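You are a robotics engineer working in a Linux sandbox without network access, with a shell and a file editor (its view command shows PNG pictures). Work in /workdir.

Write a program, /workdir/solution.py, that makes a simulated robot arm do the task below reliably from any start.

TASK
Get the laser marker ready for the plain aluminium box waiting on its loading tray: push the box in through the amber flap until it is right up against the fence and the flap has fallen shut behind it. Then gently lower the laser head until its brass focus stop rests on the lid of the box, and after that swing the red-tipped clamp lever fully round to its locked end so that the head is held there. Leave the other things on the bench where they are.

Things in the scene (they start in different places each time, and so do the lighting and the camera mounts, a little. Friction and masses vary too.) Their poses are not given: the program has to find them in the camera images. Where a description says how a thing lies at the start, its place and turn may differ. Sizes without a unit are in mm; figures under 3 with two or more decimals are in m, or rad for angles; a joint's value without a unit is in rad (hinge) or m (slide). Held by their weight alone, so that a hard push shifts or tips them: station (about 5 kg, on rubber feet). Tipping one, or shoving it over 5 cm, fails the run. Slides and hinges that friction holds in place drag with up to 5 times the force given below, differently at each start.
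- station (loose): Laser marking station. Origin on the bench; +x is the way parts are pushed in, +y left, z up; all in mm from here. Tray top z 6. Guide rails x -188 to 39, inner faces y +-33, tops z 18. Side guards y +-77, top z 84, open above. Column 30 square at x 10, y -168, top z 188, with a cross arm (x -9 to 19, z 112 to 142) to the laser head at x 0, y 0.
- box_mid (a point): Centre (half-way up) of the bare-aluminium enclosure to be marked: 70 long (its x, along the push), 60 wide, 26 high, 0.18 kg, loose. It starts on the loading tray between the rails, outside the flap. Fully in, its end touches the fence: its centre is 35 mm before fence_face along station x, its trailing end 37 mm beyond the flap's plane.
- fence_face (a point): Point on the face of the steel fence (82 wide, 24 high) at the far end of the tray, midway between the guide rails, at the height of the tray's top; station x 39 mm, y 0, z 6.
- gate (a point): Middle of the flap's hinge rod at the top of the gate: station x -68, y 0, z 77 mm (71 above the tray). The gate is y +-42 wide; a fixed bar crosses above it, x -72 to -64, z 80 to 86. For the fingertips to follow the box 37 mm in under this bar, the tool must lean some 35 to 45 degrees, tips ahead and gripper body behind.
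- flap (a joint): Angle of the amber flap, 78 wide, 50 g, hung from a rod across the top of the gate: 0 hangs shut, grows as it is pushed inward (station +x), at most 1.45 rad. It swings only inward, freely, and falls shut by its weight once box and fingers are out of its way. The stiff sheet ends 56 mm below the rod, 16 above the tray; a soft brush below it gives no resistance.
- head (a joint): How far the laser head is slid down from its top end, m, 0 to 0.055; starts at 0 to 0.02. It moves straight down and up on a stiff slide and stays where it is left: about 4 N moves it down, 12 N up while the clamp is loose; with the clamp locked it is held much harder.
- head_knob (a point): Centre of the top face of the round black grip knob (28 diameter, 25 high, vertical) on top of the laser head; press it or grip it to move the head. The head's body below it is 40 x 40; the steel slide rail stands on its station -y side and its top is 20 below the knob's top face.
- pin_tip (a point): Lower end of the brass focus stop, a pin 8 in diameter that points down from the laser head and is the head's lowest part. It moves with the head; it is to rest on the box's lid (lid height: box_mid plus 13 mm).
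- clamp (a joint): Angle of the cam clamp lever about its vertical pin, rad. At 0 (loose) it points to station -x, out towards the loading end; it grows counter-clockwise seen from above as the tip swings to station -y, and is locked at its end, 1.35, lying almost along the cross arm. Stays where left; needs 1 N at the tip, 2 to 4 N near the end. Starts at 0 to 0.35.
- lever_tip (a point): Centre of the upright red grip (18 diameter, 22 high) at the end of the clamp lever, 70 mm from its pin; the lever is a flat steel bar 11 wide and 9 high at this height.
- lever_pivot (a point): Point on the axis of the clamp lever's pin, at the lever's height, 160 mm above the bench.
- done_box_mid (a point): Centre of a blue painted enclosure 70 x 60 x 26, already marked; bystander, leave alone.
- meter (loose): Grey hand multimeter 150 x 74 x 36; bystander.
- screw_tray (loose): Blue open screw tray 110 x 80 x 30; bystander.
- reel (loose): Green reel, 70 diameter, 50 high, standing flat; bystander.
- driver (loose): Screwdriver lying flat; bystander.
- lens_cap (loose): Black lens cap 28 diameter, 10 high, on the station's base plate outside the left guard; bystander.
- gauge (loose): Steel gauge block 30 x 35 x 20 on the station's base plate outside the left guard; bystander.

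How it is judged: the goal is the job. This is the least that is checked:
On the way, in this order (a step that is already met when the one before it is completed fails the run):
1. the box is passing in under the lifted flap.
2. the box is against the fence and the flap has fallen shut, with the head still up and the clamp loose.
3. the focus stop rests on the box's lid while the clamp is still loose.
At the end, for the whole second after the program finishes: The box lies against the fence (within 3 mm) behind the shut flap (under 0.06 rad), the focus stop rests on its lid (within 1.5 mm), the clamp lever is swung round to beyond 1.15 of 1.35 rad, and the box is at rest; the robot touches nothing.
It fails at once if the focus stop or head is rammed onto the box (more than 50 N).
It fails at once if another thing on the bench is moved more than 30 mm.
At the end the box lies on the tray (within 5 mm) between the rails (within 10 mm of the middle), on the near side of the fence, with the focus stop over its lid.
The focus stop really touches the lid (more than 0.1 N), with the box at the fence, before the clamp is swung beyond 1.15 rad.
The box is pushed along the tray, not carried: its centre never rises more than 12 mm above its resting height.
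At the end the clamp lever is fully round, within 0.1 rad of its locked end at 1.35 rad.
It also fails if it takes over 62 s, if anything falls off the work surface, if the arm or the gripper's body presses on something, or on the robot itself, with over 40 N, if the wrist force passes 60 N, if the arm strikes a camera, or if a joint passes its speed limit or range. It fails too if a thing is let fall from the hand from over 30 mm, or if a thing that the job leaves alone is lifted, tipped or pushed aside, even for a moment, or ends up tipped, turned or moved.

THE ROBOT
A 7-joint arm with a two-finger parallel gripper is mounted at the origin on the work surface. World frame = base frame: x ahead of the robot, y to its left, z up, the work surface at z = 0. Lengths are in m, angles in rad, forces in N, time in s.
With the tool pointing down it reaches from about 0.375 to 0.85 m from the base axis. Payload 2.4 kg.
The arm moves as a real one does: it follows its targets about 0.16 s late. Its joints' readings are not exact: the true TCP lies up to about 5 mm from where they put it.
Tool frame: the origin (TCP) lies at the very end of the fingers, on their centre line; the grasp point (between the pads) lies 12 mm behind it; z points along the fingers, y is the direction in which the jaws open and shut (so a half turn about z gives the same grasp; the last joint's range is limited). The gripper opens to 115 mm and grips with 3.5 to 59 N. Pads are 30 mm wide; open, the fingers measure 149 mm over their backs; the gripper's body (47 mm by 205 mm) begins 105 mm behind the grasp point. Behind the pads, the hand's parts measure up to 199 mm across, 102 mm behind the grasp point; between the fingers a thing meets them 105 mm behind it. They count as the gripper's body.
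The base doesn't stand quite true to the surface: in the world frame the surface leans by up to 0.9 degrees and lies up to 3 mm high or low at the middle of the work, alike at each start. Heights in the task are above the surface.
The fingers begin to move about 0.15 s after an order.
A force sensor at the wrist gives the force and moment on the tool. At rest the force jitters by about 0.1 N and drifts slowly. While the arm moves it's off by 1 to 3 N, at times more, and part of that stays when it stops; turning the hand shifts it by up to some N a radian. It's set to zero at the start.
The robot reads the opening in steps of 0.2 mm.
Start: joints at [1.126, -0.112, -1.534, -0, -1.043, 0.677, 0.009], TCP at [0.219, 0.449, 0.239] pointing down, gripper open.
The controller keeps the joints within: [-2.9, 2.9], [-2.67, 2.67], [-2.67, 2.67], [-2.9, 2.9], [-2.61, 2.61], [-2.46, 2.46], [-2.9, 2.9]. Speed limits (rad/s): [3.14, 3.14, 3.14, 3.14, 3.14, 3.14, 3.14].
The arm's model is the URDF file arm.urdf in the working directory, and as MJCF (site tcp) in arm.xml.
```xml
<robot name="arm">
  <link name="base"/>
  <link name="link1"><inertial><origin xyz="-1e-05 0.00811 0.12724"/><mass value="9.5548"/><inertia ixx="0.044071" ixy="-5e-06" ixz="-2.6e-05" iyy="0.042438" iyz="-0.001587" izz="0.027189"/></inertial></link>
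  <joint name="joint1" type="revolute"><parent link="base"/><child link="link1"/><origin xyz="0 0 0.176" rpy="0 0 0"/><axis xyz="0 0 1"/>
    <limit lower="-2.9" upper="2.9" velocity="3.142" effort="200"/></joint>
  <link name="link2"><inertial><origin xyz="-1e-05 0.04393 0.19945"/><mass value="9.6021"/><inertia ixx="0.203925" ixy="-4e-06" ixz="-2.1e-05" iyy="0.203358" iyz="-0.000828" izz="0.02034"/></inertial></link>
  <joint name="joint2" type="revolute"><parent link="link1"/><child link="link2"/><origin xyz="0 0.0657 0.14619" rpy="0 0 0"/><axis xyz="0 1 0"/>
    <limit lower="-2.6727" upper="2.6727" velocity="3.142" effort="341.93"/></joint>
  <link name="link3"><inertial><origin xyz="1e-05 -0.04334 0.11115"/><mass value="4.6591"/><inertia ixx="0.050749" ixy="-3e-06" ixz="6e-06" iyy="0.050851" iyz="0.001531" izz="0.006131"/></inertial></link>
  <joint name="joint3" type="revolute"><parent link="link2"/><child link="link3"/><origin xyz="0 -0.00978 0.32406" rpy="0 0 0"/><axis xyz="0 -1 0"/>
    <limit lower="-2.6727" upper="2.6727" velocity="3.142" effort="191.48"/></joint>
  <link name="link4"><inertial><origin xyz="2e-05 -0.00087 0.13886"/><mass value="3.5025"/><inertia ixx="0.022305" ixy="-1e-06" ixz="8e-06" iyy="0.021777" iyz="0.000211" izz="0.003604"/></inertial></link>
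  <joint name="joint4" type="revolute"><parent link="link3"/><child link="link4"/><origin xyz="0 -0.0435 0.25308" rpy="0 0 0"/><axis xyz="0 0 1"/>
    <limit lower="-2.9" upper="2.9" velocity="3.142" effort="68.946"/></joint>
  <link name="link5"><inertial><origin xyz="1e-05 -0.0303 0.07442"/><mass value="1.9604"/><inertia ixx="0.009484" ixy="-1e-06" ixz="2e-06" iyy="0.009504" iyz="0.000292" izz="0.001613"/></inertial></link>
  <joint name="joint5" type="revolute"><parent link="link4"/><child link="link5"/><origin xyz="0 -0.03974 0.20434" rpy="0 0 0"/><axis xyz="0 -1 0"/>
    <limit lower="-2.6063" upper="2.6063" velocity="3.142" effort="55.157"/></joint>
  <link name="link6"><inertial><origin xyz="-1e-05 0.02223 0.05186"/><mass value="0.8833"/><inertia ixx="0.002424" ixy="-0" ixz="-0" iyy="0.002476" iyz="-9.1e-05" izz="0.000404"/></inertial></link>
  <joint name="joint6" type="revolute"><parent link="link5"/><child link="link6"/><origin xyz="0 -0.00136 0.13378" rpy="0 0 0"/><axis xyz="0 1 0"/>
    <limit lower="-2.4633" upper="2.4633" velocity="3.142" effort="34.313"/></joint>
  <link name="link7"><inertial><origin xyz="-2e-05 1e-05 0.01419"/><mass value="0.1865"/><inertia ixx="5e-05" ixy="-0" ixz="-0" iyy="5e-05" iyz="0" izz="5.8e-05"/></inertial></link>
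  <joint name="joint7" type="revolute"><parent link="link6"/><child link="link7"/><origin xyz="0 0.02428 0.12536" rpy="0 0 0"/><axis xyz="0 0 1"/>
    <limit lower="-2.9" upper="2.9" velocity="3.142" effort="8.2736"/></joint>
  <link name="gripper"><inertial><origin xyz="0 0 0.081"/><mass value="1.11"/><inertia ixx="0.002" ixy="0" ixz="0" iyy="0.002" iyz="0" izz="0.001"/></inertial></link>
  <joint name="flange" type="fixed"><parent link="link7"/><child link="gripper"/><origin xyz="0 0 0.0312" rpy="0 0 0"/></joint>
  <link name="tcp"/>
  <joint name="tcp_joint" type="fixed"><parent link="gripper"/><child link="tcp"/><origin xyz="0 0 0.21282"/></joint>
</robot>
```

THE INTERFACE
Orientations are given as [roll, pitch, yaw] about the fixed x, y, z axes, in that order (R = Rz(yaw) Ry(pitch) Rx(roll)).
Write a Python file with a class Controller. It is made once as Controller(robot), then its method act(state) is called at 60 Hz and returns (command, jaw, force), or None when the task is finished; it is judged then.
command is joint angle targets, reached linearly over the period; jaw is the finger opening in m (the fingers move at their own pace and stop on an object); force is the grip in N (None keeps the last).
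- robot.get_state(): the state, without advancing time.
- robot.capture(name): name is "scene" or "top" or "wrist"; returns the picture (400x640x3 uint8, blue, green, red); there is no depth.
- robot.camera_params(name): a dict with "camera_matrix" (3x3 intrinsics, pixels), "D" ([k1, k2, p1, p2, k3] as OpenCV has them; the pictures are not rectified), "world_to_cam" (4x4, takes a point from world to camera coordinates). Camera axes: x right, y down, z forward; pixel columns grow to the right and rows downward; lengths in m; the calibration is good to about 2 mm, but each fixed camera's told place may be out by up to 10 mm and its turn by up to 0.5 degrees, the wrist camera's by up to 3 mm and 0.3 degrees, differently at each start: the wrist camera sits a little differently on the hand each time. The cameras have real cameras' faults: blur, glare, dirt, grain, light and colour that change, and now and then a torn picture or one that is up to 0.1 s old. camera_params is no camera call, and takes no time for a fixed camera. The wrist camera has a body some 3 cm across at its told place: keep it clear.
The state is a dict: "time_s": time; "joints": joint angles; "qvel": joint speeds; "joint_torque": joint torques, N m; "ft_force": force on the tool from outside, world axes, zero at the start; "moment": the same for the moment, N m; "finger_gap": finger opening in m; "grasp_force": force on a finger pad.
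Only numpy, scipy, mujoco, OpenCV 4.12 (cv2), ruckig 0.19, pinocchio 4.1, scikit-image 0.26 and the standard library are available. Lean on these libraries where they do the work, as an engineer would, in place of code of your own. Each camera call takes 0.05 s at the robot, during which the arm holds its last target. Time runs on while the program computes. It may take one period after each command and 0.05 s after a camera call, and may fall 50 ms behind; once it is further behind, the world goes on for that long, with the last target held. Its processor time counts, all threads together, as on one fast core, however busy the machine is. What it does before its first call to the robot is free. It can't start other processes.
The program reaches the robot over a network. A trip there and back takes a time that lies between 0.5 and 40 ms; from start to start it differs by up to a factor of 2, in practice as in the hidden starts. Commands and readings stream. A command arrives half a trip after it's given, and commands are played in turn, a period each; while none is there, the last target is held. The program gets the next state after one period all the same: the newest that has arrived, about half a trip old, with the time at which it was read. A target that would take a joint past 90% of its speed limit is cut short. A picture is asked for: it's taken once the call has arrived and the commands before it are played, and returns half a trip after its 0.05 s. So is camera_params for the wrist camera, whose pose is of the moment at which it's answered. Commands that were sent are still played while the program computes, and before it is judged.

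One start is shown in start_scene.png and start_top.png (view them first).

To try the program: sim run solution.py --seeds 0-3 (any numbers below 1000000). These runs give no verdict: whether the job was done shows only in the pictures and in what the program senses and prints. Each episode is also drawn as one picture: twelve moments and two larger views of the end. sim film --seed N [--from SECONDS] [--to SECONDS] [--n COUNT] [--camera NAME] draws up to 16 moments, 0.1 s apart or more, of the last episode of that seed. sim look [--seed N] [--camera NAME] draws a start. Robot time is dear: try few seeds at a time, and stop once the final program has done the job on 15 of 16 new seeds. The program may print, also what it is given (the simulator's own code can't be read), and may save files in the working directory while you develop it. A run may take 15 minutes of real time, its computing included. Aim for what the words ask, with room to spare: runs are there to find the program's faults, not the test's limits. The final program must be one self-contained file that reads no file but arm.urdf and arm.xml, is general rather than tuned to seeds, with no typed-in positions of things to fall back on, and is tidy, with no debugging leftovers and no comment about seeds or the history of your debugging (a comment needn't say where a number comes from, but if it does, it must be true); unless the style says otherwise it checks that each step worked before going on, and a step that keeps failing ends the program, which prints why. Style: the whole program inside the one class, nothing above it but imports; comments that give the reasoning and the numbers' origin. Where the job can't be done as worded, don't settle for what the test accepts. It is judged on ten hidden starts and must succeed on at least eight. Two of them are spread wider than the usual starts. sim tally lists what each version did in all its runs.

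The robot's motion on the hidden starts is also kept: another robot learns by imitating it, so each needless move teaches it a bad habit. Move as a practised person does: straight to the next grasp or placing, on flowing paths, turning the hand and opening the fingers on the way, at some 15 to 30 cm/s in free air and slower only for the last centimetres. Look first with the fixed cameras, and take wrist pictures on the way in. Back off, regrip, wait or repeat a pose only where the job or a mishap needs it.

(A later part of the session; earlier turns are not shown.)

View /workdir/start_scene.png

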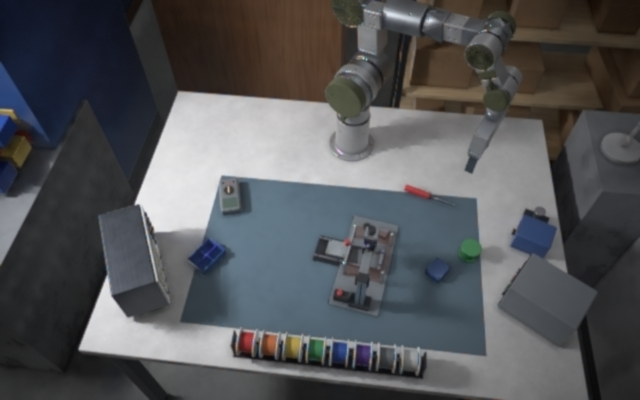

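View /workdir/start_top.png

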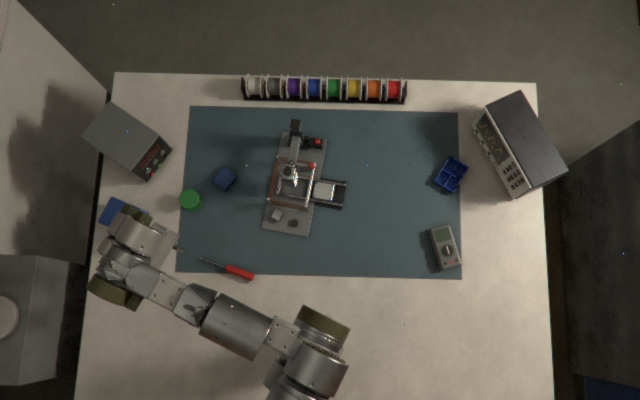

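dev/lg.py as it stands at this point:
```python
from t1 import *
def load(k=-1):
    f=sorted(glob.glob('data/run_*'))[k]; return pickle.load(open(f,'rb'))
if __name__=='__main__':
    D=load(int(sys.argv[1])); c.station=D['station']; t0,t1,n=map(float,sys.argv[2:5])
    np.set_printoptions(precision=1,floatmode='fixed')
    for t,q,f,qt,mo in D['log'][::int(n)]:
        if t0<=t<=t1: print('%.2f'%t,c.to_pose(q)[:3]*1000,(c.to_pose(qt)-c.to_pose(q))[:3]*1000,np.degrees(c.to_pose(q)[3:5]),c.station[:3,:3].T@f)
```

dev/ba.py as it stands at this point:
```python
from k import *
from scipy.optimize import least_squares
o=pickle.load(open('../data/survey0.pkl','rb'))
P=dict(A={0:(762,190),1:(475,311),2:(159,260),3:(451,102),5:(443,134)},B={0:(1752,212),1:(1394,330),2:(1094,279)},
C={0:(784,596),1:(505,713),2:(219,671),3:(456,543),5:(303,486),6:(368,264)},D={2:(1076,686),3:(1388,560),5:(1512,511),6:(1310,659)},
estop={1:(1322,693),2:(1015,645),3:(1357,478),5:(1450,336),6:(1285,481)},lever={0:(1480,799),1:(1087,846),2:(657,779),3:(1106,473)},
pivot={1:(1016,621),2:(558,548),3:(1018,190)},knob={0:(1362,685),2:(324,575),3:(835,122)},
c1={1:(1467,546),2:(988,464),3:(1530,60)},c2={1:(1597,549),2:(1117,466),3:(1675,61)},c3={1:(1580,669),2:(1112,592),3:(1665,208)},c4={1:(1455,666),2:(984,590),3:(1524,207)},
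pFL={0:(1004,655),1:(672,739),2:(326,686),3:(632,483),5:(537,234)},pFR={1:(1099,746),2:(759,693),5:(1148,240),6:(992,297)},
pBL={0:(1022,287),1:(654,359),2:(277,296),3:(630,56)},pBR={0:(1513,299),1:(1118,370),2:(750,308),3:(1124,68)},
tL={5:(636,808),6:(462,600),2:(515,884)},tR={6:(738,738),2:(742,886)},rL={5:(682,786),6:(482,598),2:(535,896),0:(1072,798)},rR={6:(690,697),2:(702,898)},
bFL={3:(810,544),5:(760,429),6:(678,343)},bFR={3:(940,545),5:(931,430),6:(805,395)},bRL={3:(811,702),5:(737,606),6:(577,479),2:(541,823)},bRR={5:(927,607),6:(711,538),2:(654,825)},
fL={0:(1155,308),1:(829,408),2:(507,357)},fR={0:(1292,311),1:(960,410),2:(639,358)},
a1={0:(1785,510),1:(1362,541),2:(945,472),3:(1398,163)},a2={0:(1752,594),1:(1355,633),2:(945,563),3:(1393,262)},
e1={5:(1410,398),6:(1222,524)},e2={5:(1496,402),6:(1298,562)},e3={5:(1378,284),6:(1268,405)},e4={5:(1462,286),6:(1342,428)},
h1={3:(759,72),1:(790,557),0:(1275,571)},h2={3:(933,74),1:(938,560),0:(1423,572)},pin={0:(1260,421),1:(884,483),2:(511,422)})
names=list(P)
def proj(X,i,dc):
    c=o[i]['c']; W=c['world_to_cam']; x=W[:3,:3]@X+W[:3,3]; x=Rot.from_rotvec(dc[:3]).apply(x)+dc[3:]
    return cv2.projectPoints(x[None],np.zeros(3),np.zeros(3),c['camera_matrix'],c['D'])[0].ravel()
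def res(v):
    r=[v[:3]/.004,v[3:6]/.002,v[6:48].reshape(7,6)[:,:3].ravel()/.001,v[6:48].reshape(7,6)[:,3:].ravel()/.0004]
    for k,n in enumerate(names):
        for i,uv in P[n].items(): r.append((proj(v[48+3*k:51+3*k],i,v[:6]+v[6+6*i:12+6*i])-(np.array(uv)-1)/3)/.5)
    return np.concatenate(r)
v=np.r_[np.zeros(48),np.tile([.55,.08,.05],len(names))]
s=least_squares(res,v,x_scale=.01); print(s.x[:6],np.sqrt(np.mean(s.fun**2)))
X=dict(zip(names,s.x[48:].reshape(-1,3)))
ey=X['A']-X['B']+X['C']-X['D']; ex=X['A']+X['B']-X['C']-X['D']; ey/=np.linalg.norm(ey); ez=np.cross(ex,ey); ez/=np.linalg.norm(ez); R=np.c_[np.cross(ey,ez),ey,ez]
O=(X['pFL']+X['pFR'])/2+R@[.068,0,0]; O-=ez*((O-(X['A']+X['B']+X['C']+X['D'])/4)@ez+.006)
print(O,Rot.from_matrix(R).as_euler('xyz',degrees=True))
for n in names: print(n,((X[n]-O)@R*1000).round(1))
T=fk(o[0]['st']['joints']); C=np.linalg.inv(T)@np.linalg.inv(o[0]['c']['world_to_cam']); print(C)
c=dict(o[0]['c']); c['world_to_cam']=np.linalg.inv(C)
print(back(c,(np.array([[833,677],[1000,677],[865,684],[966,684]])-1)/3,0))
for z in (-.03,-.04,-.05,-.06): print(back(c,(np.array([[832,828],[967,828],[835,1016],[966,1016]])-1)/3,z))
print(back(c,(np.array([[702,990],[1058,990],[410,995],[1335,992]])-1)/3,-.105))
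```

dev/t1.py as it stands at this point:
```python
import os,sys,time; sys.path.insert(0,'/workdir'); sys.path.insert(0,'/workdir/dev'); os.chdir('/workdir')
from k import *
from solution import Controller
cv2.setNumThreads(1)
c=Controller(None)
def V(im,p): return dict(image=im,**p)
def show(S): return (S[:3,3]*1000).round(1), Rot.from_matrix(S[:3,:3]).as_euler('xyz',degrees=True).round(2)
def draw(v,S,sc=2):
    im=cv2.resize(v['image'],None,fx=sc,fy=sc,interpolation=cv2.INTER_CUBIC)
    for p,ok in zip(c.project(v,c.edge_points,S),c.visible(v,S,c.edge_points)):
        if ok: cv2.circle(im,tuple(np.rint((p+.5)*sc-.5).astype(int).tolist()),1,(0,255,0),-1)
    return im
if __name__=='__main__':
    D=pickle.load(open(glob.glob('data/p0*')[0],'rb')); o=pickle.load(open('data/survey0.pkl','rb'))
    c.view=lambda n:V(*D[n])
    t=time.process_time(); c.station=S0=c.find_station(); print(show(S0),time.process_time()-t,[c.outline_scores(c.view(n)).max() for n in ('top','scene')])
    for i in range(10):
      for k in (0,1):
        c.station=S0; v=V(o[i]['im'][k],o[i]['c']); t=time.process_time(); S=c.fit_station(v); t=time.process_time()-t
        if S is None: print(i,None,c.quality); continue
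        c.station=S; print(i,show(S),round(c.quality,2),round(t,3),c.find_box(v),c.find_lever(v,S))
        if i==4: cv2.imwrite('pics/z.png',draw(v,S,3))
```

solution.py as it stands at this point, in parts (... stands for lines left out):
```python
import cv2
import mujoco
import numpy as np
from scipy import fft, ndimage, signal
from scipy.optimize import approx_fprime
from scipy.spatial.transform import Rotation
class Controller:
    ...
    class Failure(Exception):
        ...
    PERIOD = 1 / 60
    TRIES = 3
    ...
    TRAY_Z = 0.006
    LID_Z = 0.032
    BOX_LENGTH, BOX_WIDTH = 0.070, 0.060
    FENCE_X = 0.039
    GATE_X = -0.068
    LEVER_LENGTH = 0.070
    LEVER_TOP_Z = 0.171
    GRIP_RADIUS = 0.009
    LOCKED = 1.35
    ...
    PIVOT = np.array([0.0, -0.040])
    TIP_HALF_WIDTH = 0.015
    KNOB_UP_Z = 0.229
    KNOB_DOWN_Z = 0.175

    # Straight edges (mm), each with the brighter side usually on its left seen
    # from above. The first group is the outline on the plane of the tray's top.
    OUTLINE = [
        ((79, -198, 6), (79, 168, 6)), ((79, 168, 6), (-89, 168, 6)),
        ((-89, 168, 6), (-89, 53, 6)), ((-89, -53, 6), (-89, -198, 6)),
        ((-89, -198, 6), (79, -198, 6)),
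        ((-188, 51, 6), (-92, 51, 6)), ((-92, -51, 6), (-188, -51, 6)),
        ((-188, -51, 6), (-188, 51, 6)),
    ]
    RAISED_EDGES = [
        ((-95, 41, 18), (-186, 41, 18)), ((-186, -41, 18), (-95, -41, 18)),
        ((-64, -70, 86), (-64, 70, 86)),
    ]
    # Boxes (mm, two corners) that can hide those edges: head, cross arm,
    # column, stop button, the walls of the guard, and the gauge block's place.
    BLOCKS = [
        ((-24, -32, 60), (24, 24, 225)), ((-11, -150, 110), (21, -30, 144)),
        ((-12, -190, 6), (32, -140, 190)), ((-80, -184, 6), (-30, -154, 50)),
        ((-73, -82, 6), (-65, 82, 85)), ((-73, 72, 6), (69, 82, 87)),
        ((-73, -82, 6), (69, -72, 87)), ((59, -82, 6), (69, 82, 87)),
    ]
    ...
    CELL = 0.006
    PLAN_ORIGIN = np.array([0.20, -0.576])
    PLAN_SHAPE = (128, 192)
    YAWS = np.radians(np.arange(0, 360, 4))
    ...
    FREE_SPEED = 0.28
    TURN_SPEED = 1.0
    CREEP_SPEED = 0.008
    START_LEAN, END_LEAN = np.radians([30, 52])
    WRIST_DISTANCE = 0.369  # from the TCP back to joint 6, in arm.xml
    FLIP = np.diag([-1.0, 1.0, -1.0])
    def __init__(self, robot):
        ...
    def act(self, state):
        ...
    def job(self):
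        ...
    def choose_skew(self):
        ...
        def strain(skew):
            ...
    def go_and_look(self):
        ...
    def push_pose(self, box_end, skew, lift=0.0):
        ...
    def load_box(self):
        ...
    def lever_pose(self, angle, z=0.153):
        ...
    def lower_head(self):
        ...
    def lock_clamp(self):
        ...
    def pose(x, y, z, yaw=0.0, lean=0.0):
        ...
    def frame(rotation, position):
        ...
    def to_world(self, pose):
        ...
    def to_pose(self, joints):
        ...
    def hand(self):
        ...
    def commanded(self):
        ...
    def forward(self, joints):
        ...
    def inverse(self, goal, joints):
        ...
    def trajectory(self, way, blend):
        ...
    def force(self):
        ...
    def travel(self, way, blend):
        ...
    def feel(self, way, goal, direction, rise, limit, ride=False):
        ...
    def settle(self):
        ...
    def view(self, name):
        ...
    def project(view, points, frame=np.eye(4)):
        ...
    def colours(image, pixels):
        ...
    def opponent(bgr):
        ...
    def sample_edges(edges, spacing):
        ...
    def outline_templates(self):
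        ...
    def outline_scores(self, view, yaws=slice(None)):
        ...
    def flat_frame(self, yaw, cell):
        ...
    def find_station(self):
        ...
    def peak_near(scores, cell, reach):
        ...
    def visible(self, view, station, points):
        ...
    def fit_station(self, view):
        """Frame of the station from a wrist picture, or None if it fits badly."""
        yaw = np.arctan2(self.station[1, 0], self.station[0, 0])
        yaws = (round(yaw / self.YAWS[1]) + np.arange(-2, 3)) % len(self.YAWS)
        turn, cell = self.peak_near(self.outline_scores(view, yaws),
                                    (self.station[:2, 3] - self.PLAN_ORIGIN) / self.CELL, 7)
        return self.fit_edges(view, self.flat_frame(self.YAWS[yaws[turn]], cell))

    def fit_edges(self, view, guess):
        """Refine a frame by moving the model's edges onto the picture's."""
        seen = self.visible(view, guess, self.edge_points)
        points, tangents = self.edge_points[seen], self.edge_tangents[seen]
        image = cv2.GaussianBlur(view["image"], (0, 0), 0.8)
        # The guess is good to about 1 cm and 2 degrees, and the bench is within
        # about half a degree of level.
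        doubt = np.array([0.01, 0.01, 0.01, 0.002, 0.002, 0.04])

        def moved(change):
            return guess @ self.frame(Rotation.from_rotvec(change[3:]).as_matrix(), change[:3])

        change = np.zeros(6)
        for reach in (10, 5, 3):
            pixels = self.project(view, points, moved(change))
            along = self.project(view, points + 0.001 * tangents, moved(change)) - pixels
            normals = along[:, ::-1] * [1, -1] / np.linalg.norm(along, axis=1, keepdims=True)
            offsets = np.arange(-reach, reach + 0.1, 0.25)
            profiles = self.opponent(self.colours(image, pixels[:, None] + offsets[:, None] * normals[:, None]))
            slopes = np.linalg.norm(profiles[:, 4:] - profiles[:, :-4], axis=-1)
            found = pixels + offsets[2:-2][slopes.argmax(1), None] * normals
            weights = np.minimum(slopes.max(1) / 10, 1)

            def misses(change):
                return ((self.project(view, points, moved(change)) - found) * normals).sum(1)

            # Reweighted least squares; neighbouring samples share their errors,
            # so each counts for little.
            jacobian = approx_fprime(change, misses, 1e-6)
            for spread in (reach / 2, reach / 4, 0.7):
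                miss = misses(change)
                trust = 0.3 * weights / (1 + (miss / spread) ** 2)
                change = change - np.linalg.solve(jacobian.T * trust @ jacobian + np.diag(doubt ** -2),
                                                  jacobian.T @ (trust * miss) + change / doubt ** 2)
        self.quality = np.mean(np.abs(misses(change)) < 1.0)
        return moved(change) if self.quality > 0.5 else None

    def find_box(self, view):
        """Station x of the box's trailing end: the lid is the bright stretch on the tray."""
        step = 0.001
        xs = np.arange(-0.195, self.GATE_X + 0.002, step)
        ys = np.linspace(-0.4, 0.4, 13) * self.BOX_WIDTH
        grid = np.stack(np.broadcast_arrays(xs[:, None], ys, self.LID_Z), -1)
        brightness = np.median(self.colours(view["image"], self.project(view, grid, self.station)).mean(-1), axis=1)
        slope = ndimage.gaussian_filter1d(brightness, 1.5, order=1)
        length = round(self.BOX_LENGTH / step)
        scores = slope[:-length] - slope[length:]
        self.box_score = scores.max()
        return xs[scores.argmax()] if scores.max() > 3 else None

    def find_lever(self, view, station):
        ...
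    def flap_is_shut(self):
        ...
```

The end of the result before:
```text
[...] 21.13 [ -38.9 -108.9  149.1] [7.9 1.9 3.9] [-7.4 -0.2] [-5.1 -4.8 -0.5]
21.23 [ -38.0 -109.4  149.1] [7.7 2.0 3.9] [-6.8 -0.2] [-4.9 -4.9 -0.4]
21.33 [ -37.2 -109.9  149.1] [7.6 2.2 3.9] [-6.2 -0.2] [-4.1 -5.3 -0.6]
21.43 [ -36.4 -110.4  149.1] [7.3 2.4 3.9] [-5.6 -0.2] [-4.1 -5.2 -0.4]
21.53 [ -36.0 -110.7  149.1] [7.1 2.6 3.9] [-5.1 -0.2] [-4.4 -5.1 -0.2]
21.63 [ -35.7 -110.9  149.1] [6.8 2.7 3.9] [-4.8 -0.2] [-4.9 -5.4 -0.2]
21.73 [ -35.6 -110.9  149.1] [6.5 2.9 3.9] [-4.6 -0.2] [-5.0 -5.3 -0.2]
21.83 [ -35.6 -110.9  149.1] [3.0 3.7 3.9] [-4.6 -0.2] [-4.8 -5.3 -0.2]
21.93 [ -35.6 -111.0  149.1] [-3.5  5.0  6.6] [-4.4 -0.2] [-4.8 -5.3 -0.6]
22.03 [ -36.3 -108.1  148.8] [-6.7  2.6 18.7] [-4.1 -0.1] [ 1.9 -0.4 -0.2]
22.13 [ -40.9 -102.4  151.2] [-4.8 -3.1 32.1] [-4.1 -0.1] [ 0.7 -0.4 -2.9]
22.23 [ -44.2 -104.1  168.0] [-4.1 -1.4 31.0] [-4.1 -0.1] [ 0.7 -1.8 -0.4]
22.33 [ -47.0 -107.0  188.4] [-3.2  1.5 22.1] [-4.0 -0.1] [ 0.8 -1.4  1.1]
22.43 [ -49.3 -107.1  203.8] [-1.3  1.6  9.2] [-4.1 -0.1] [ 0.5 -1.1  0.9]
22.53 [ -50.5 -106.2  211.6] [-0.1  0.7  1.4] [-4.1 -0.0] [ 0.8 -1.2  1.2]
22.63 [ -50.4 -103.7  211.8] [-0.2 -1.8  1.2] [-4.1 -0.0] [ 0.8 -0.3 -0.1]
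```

```bash
cd /workdir/dev; cat >> ba.py <<'E'
pickle.dump((s.x[:48],R,O),open('../data/ba.pkl','wb'))
E
python ba.py >/dev/null; cat > t3.py <<'E'
from lg import *
x,R,O=pickle.load(open('data/ba.pkl','rb')); S=c.frame(R,O); o=pickle.load(open('data/survey0.pkl','rb'))
def corr(v,dc): return {**v,'world_to_cam':c.frame(Rot.from_rotvec(dc[:3]).as_matrix(),dc[3:])@v['world_to_cam']}
vs=[corr(V(o[i]['im'][0],o[i]['c']),x[:6]+x[6+6*i:12+6*i]) for i in (1,3,4,5)]
D=pickle.load(open('data/run_1799216249957.pkl','rb')); vs.append(corr(D['views'][2][2],x[:6]))
def edgeoff(v,S,e):
    P,T=c.sample_edges(np.array([e])/1000,.003); ok=c.visible(v,S,P); P,T=P[ok],T[ok]
    if len(P)<4: return np.nan
    N=np.cross(T,[0,0,1]); off=np.arange(-4,4.01,.1)/1000
    pr=c.opponent(c.colours(cv2.GaussianBlur(v['image'],(0,0),.8),c.project(v,P[:,None]+off[:,None]*N[:,None],S)))
    sl=np.linalg.norm(pr[:,8:]-pr[:,:-8],axis=-1); return np.median(off[4:-4][sl.argmax(1)])*1000
if __name__=='__main__':
  for e in c.OUTLINE+c.RAISED_EDGES: print(e,np.round([edgeoff(v,S,e) for v in vs],1))
  for v in vs:
    F=c.fit_edges(v,S); print(show(np.linalg.solve(S,F)),c.quality)
  cv2.imwrite('pics/z.png',cv2.vconcat([draw(vs[-1],S,3)[:900],draw(load()['views'][2][2],load()['station'],3)[:900]]))
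  for k in (-2,-1): print(np.linalg.inv(load(k)['mount']))
E
python t3.py
```

View /workdir/pics/z.png

```text
((79, -198, 6), (79, 168, 6)) [0.4 0.3 0.8 2.7 nan]
((79, 168, 6), (-89, 168, 6)) [0.6 0.8 2.7 2.  2.7]
((-89, 168, 6), (-89, 53, 6)) [0.4 0.8 1.9 1.  1.9]
((-89, -53, 6), (-89, -198, 6)) [1.8 1.  1.5 1.7 1.6]
((-89, -198, 6), (79, -198, 6)) [ 1.  -0.4 -1.5  0.9 -1.8]
((-188, 51, 6), (-92, 51, 6)) [ nan -0.7 -1.9 -0.3 -3.5]
((-92, -51, 6), (-188, -51, 6)) [ nan -0.8  0.7 -0.4  1.2]
((-188, -51, 6), (-188, 51, 6)) [ nan  nan  nan -1.7 -0.1]
((-95, 41, 18), (-186, 41, 18)) [nan 0.4 1.2 0.1 1.8]
((-186, -41, 18), (-95, -41, 18)) [ nan -0.  -1.2 -0.3 -1.9]
((-64, -70, 86), (-64, 70, 86)) [1.3 0.6 0.6 1.7 0.3]
(array([ 0.3, -0.4,  2.7]), array([-0.02,  0.01,  0.  ])) 0.9555555555555556
(array([-0.6, -0. ,  2.3]), array([-0.02,  0.06, -0.05])) 0.8766519823788547
(array([-2.6,  0.8,  3.8]), array([-0.02,  0.04, -0.02])) 0.8559670781893004
(array([-3.1, -0.5,  3.1]), array([ 0.04, -0.06, -0.03])) 0.7540983606557377
(array([-1.7,  1.9,  2.3]), array([-0.  ,  0.07, -0.01])) 0.7873303167420814
[[ 0.0015  0.9701  0.2428 -0.0751]
 [-1.      0.0013  0.001  -0.0081]
 [ 0.0006 -0.2428  0.9701 -0.1919]
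 [ 0.      0.      0.      1.    ]]
[[ 0.0016  0.97    0.243  -0.0749]
 [-1.      0.0017 -0.0005 -0.0085]
 [-0.0009 -0.243   0.97   -0.192 ]
 [ 0.      0.      0.      1.    ]]
```

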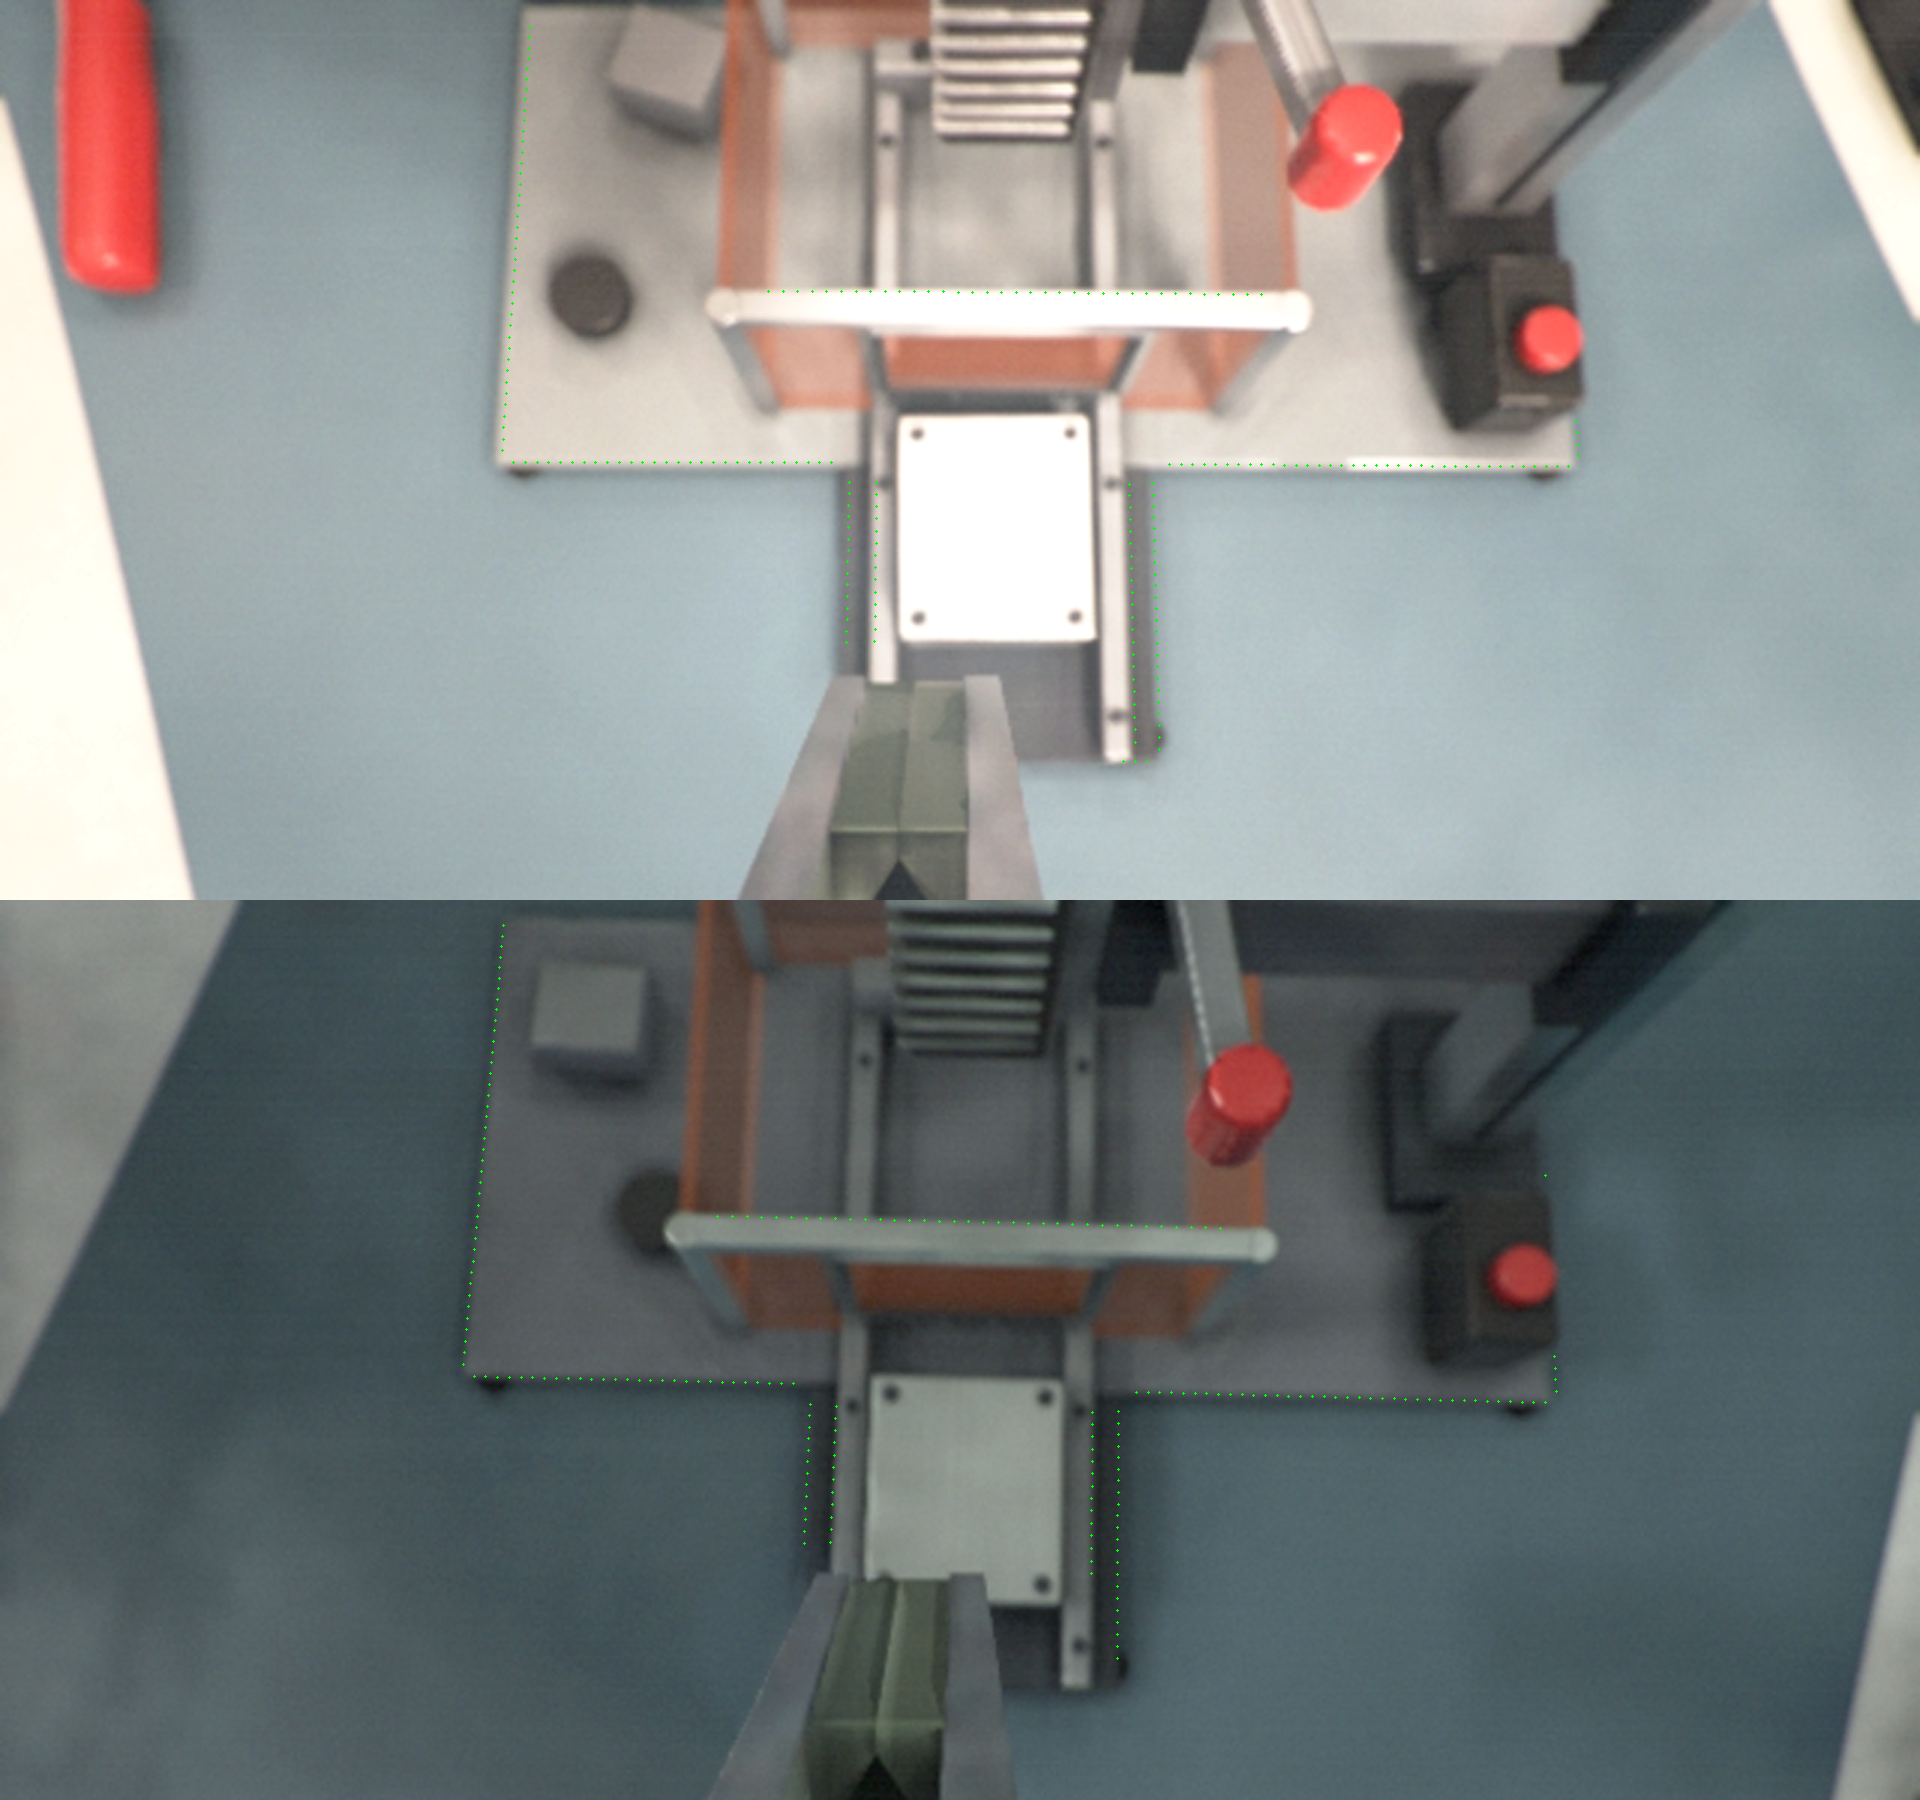

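```bash
cd /workdir; mkdir -p data/w; for s in $(seq 0 39); do f=$(sim look --seed $s --camera wrist | awk '{print $2}'); mv $f data/w/$s.png; done; python -c "
import cv2,numpy as np
im=[cv2.imread(f'data/w/{i}.png') for i in range(40)]
cv2.imwrite('pics/z.png',cv2.vconcat([cv2.hconcat([x[180:] for x in im[i:i+3]]) for i in range(0,18,3)]))
cv2.imwrite('pics/z2.png',cv2.resize(im[5][180:],None,fx=3,fy=3,interpolation=cv2.INTER_CUBIC))"
```

View /workdir/pics/z.png

View /workdir/pics/z2.png

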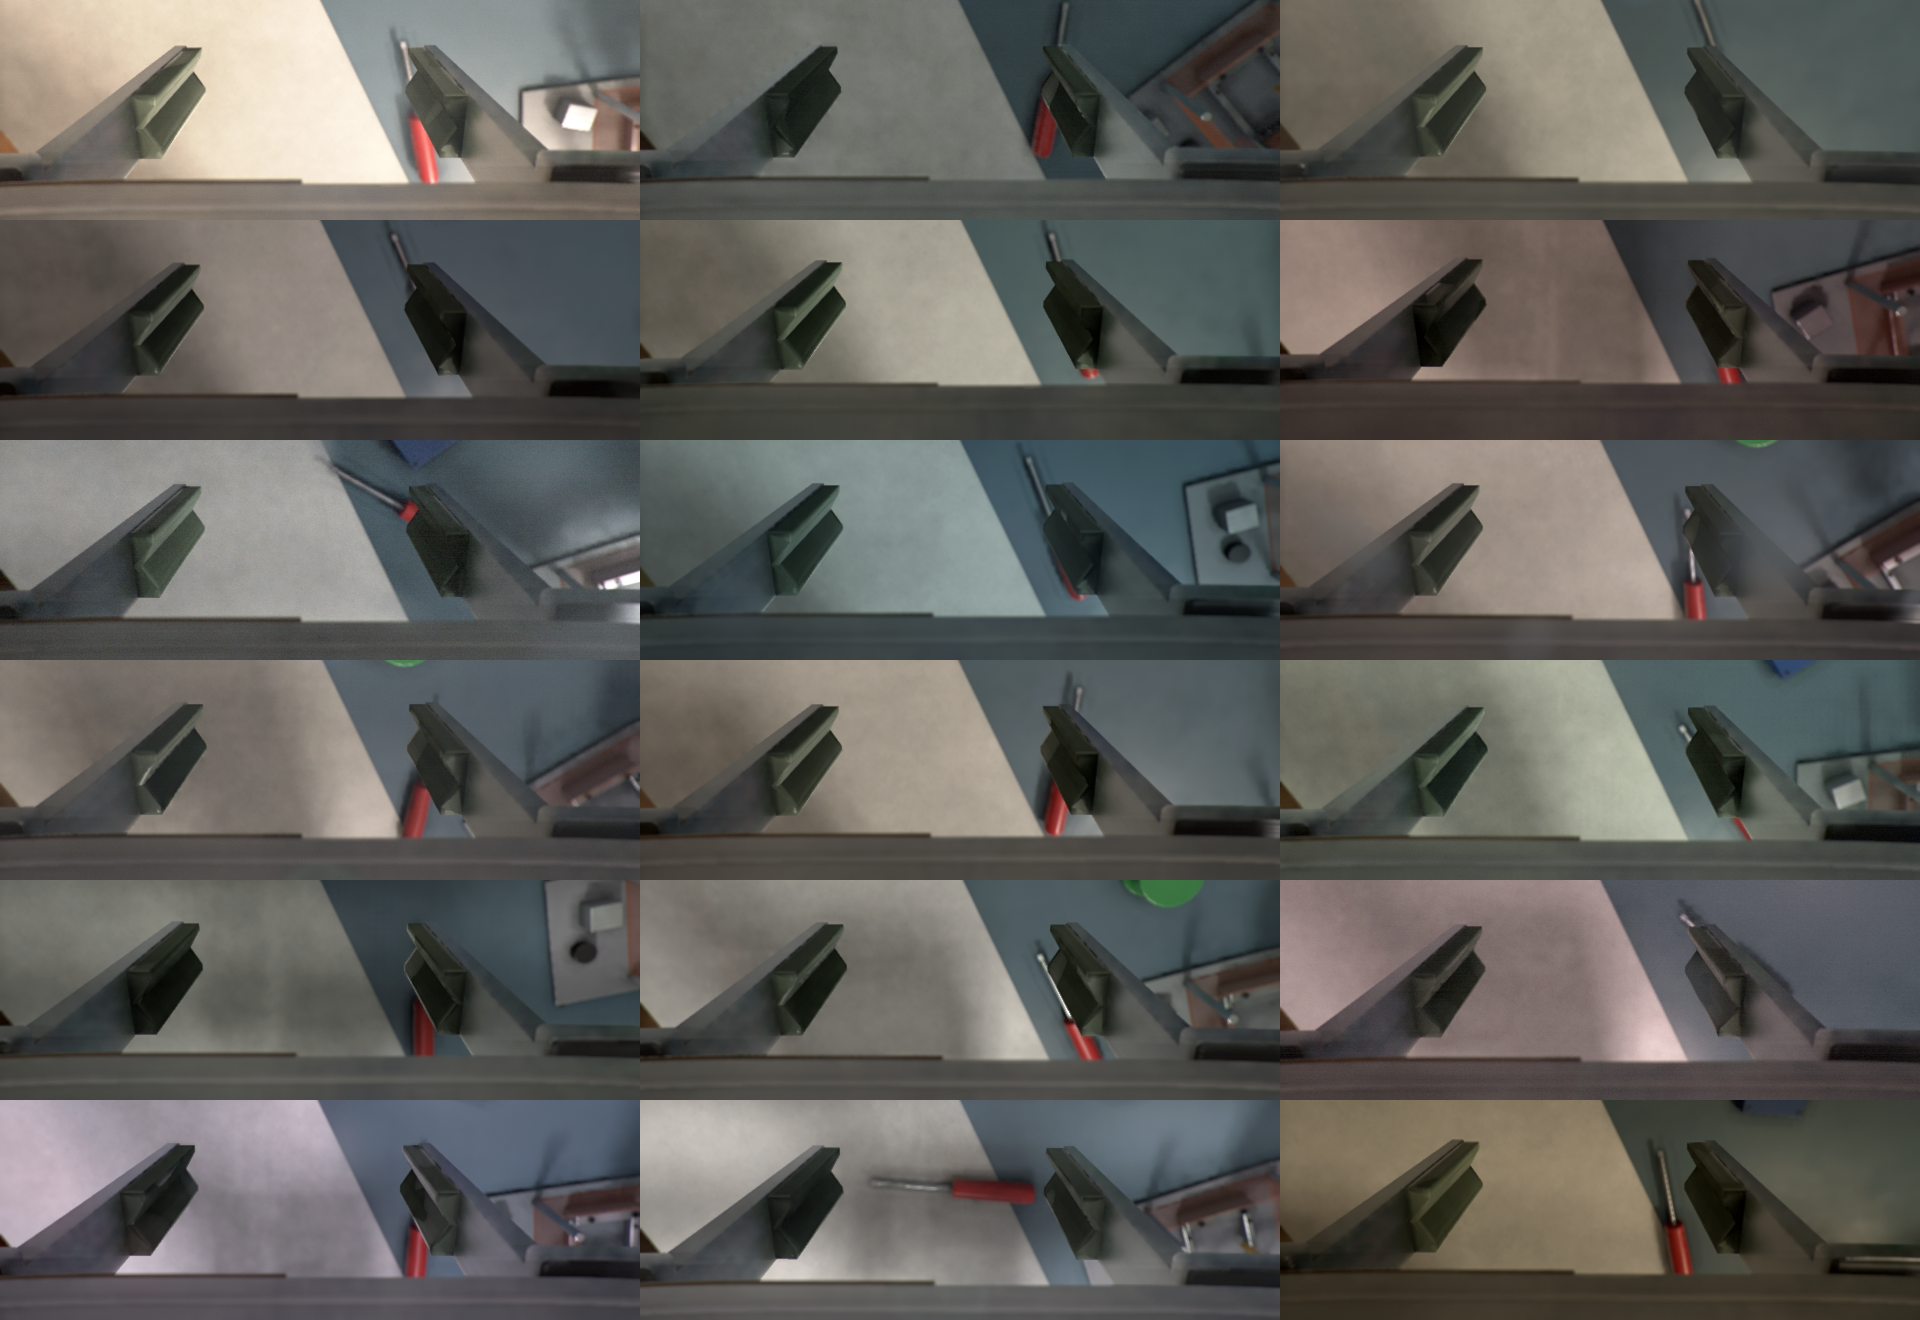

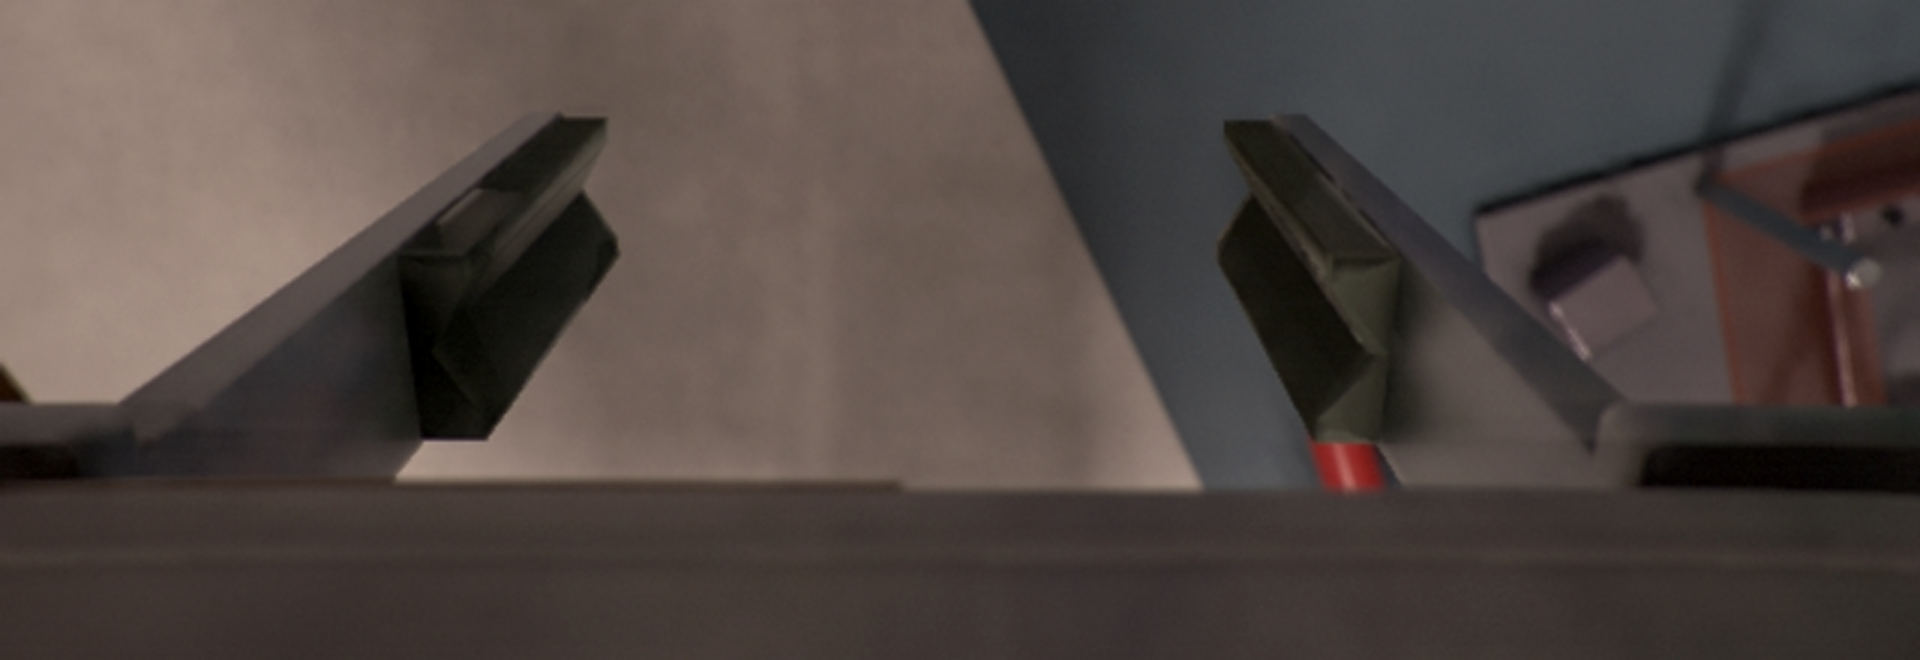

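```bash
cd /workdir; python - <<'E'
s=open('solution.py').read()
a=s.index('    def fit_edges('); b=s.index('    def find_box')
s=s[:a]+'''    def fit_edges(self, view, guess, points, tangents, doubt, reaches):
        """Refine a frame by moving a model's edges onto the picture's.

        `doubt` is how far the guess may be out (x, y, z and three turns), and
        `reaches` how many pixels to search in each round. Returns the frame and
        the share of the edge samples that then lie within a pixel of an edge.
        """
        image = cv2.GaussianBlur(view["image"], (0, 0), 0.8)

        def moved(change):
            return guess @ self.frame(Rotation.from_rotvec(change[3:]).as_matrix(), change[:3])

        def misses(change):
            return ((self.project(view, points, moved(change)) - found) * normals).sum(1)

        change = np.zeros(6)
        for reach in reaches:
            pixels = self.project(view, points, moved(change))
            along = self.project(view, points + 0.001 * tangents, moved(change)) - pixels
            normals = along[:, ::-1] * [1, -1] / np.linalg.norm(along, axis=1, keepdims=True)
            offsets = np.arange(-reach, reach + 0.1, 0.25)
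            profiles = self.opponent(self.colours(image, pixels[:, None] + offsets[:, None] * normals[:, None]))
            slopes = np.linalg.norm(profiles[:, 4:] - profiles[:, :-4], axis=-1)
            found = pixels + offsets[2:-2][slopes.argmax(1), None] * normals
            # Reweighted least squares. Faint edges count less, and no sample
            # counts in full, as neighbours share their errors.
            weights = 0.3 * np.minimum(slopes.max(1) / 6, 1)
            jacobian = approx_fprime(change, misses, 1e-6)
            for spread in (reach / 2, reach / 4, reach / 8 + 0.4):
                miss = misses(change)
                trust = weights / (1 + (miss / spread) ** 2)
                change = change - np.linalg.solve(jacobian.T * trust @ jacobian + np.diag(doubt ** -2),
                                                  jacobian.T @ (trust * miss) + change / doubt ** 2)
        return moved(change), np.mean(np.abs(misses(change)) < 1.0)

'''+s[b:]
s=s.replace('''        return self.fit_edges(view, self.flat_frame(self.YAWS[yaws[turn]], cell))
''','''        guess = self.flat_frame(self.YAWS[yaws[turn]], cell)
        seen = self.visible(view, guess, self.edge_points)
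        # The guess is good to about 1 cm and 2 degrees, and the bench is near level.
        doubt = np.array([0.01, 0.01, 0.01, 0.002, 0.002, 0.04])
        station, self.quality = self.fit_edges(view, guess, self.edge_points[seen], self.edge_tangents[seen], doubt, (10, 5, 3))
        return station if self.quality > 0.5 else None
''')
a=s.index('    OUTLINE = ['); b=s.index('    RAISED_EDGES')
s=s[:a]+'''    OUTLINE = [
        ((80, -200, 6), (80, 170, 6)), ((80, 170, 6), (-90, 170, 6)),
        ((-90, 170, 6), (-90, 54, 6)), ((-90, -54, 6), (-90, -200, 6)),
        ((-90, -200, 6), (80, -200, 6)),
        ((-189, 52, 6), (-92, 52, 6)), ((-92, -52, 6), (-189, -52, 6)),
        ((-189, -52, 6), (-189, 52, 6)),
    ]
'''+s[b:]
open('solution.py','w').write(s)
E
cat > dev/t4.py <<'E'
from lg import *
P0=pickle.load(open(glob.glob('data/p0*')[0],'rb')); lens=P0['wrist'][1]
M=(load(-1)['mount']+load(-2)['mount'])/2   # tool -> camera
ims=[cv2.imread(f'data/w/{i}.png') for i in range(40)]
def bp(M,uv,ax,val):
    W=np.linalg.inv(M); n=cv2.undistortPoints(np.array([[[(uv[0]-1)/3,(uv[1]-1)/3+180]]]),lens['camera_matrix'],lens['D']).ravel()
    r=W[:3,:3]@np.r_[n,1]; return W[:3,3]+r*(val-W[ax,3])/r[ax]
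def model(M):
    b=lambda *a:bp(M,*a)
    return np.array([(b((535,114),2,0),b((120,403),1,.0745)),(b((1305,115),2,0),b((1620,400),1,-.0745)),
     (b((565,118),2,0),b((606,118),2,0)),(b((1225,121),2,0),b((1272,121),2,0)),
     (b((618,252),1,.0576),b((487,438),1,.0576)),(b((1218,245),1,-.0576),b((1315,440),1,-.0576)),
     (b((425,438),2,-.066),b((487,438),2,-.066)),
     (b((910,490),2,-.117),b((1290,490),2,-.117))])
def fit(im,E,M=M):
    P,T=c.sample_edges(E,.0015); 
    v={**lens,'image':im,'world_to_cam':np.eye(4)}
    return c.fit_edges(v,np.eye(4),P@M[:3,:3].T+M[:3,3],T@M[:3,:3].T,np.array([.002]*3+[.003]*3),(14,7,3,2))
if __name__=='__main__':
  M5=M; E=model(c.frame(np.eye(3),[0,-.0025,0])@M)
  for it in range(4):
    r=[fit(im,E) for im in ims]; X=np.array([np.r_[F[:3,3],Rot.from_matrix(F[:3,:3]).as_rotvec()] for F,q in r]); Qs=np.array([q for F,q in r])
    mu=X[Qs>.6].mean(0); Fm=c.frame(Rot.from_rotvec(mu[3:]).as_matrix(),mu[:3]); print(mu*1000,X[Qs>.6].std(0)*1000,np.sort(Qs)[:6])
    E=model(r[5][0]@np.linalg.inv(Fm)@M)
  print(np.c_[X*1000,Qs].round(2)); print((E*1000).round(1).tolist())
E
python dev/t4.py
```

```text
[-0.4692  0.0181 -1.6688  0.0309 -2.3294 -1.2628] [0.9849 1.2749 1.4437 0.804  0.7093 0.8917] [0.6132 0.642  0.6543 0.6584 0.7037 0.7037]
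[ 0.13   -0.2681 -0.7804  0.1484 -2.1832 -1.2023] [0.9855 1.2898 1.451  0.8392 0.6726 0.8842] [0.6311 0.6475 0.6475 0.6516 0.6721 0.6762]
[ 0.1219 -0.2878 -0.7571  0.132  -2.2624 -1.3093] [0.9851 1.2848 1.4601 0.8092 0.6811 0.8995] [0.6352 0.6434 0.6475 0.6475 0.6557 0.6762]
[ 0.118  -0.2899 -0.7601  0.1381 -2.2289 -1.2626] [0.9824 1.2868 1.4593 0.8307 0.6843 0.8999] [0.6189 0.627  0.6311 0.6434 0.6516 0.6639]
[[ 1.12  1.09 -1.42 -0.04 -3.25 -2.76  0.78]
 [-1.63  0.41 -0.57 -1.22 -2.08 -1.3   0.76]
 [ 0.36  1.33  0.05  0.48 -1.67 -0.29  0.82]
 [ 0.21 -0.57 -1.98  0.01 -2.99 -2.36  0.82]
 [ 0.28 -2.07  1.66 -0.67 -2.89 -2.99  0.8 ]
 [ 0.78 -3.12  0.25  0.14 -2.05 -0.94  0.72]
 [ 1.03 -0.08 -2.7  -0.44 -2.3  -2.17  0.75]
 [-0.49 -0.62 -1.04 -0.93 -2.75 -2.1   0.82]
 [-0.98  0.08 -1.1  -0.17 -2.27 -0.31  0.82]
 [ 1.24 -0.32 -1.68  1.23 -1.33 -1.6   0.75]
 [-1.55  0.49  1.09 -0.29 -3.23 -1.8   0.78]
 [ 0.75  1.25  0.79 -0.26 -0.65 -0.46  0.81]
 [-0.13 -1.18 -2.48  0.35 -2.56 -1.47  0.63]
 [ 1.51 -0.03 -2.17  1.83 -0.79 -0.06  0.65]
 [ 0.94  0.69 -1.03  0.11 -2.45 -0.93  0.79]
 [-2.25 -0.95 -1.95 -1.77 -3.45 -0.14  0.74]
 [-0.33  1.2  -1.74 -0.03 -2.1  -0.08  0.79]
 [-0.47 -1.9  -2.96  0.39 -2.08 -0.34  0.81]
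 [ 0.44  1.53 -2.52  0.03 -1.34 -0.1   0.64]
 [-1.47  0.25 -0.87  1.87 -2.54 -0.11  0.77]
 [ 0.26 -0.76 -1.63 -1.12 -3.05 -2.5   0.84]
 [ 0.13 -1.33 -1.7   0.74 -1.63 -1.31  0.82]
 [ 0.52  0.22  0.55  0.92 -1.57 -1.77  0.77]
 [ 0.31  0.51 -2.93 -0.38 -1.94 -0.33  0.84]
 [ 0.88 -1.43  4.    0.79 -2.18 -2.27  0.62]
 [-1.31  0.69 -0.69 -0.06 -3.29 -0.78  0.74]
 [-0.5   1.51 -0.95 -0.95 -2.92 -0.2   0.81]
 [ 1.76 -1.12  0.2   0.28 -1.16 -1.77  0.82]
 [-1.12 -2.13  0.18  1.53 -2.21 -1.16  0.74]
 [ 0.53  1.3  -1.93  0.21 -2.31 -2.4   0.78]
 [ 0.24  0.62  0.76 -0.28 -2.13 -1.56  0.63]
 [ 1.83 -2.18 -1.32  0.43 -0.9  -0.8   0.85]
 [-0.45 -0.71 -2.18 -0.27 -2.8  -0.84  0.79]
 [ 0.02 -3.4  -0.85  0.77 -2.66 -1.28  0.8 ]
 [-0.89  1.17 -0.74  0.14 -2.2  -0.38  0.84]
 [ 0.73  0.41  1.64 -0.71 -2.81 -3.02  0.75]
 [ 1.14 -1.16  0.27  1.62 -2.07 -2.41  0.78]
 [-0.64 -0.26  1.22  1.39 -1.93 -0.77  0.81]
 [ 0.56  0.9  -1.36  0.37 -2.36 -0.59  0.66]
 [ 1.38 -1.93 -0.58 -0.52 -2.28 -2.06  0.77]]
[[[-13.6, 72.1, 0.0], [-14.5, 74.5, -99.5]], [[-13.2, -72.3, 0.0], [-12.6, -74.5, -96.4]], [[-12.8, 66.5, 0.0], [-12.8, 58.8, 0.0]], [[-12.1, -57.3, 0.0], [-12.1, -66.1, 0.0]], [[12.9, 57.6, -3.1], [13.9, 57.6, -62.7]], [[13.2, -57.6, 0.6], [16.3, -57.6, -59.6]], [[11.7, 64.3, -66.0], [11.7, 56.0, -66.0]], [[-17.2, -3.5, -117.0], [-17.1, -34.5, -117.0]]]
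```

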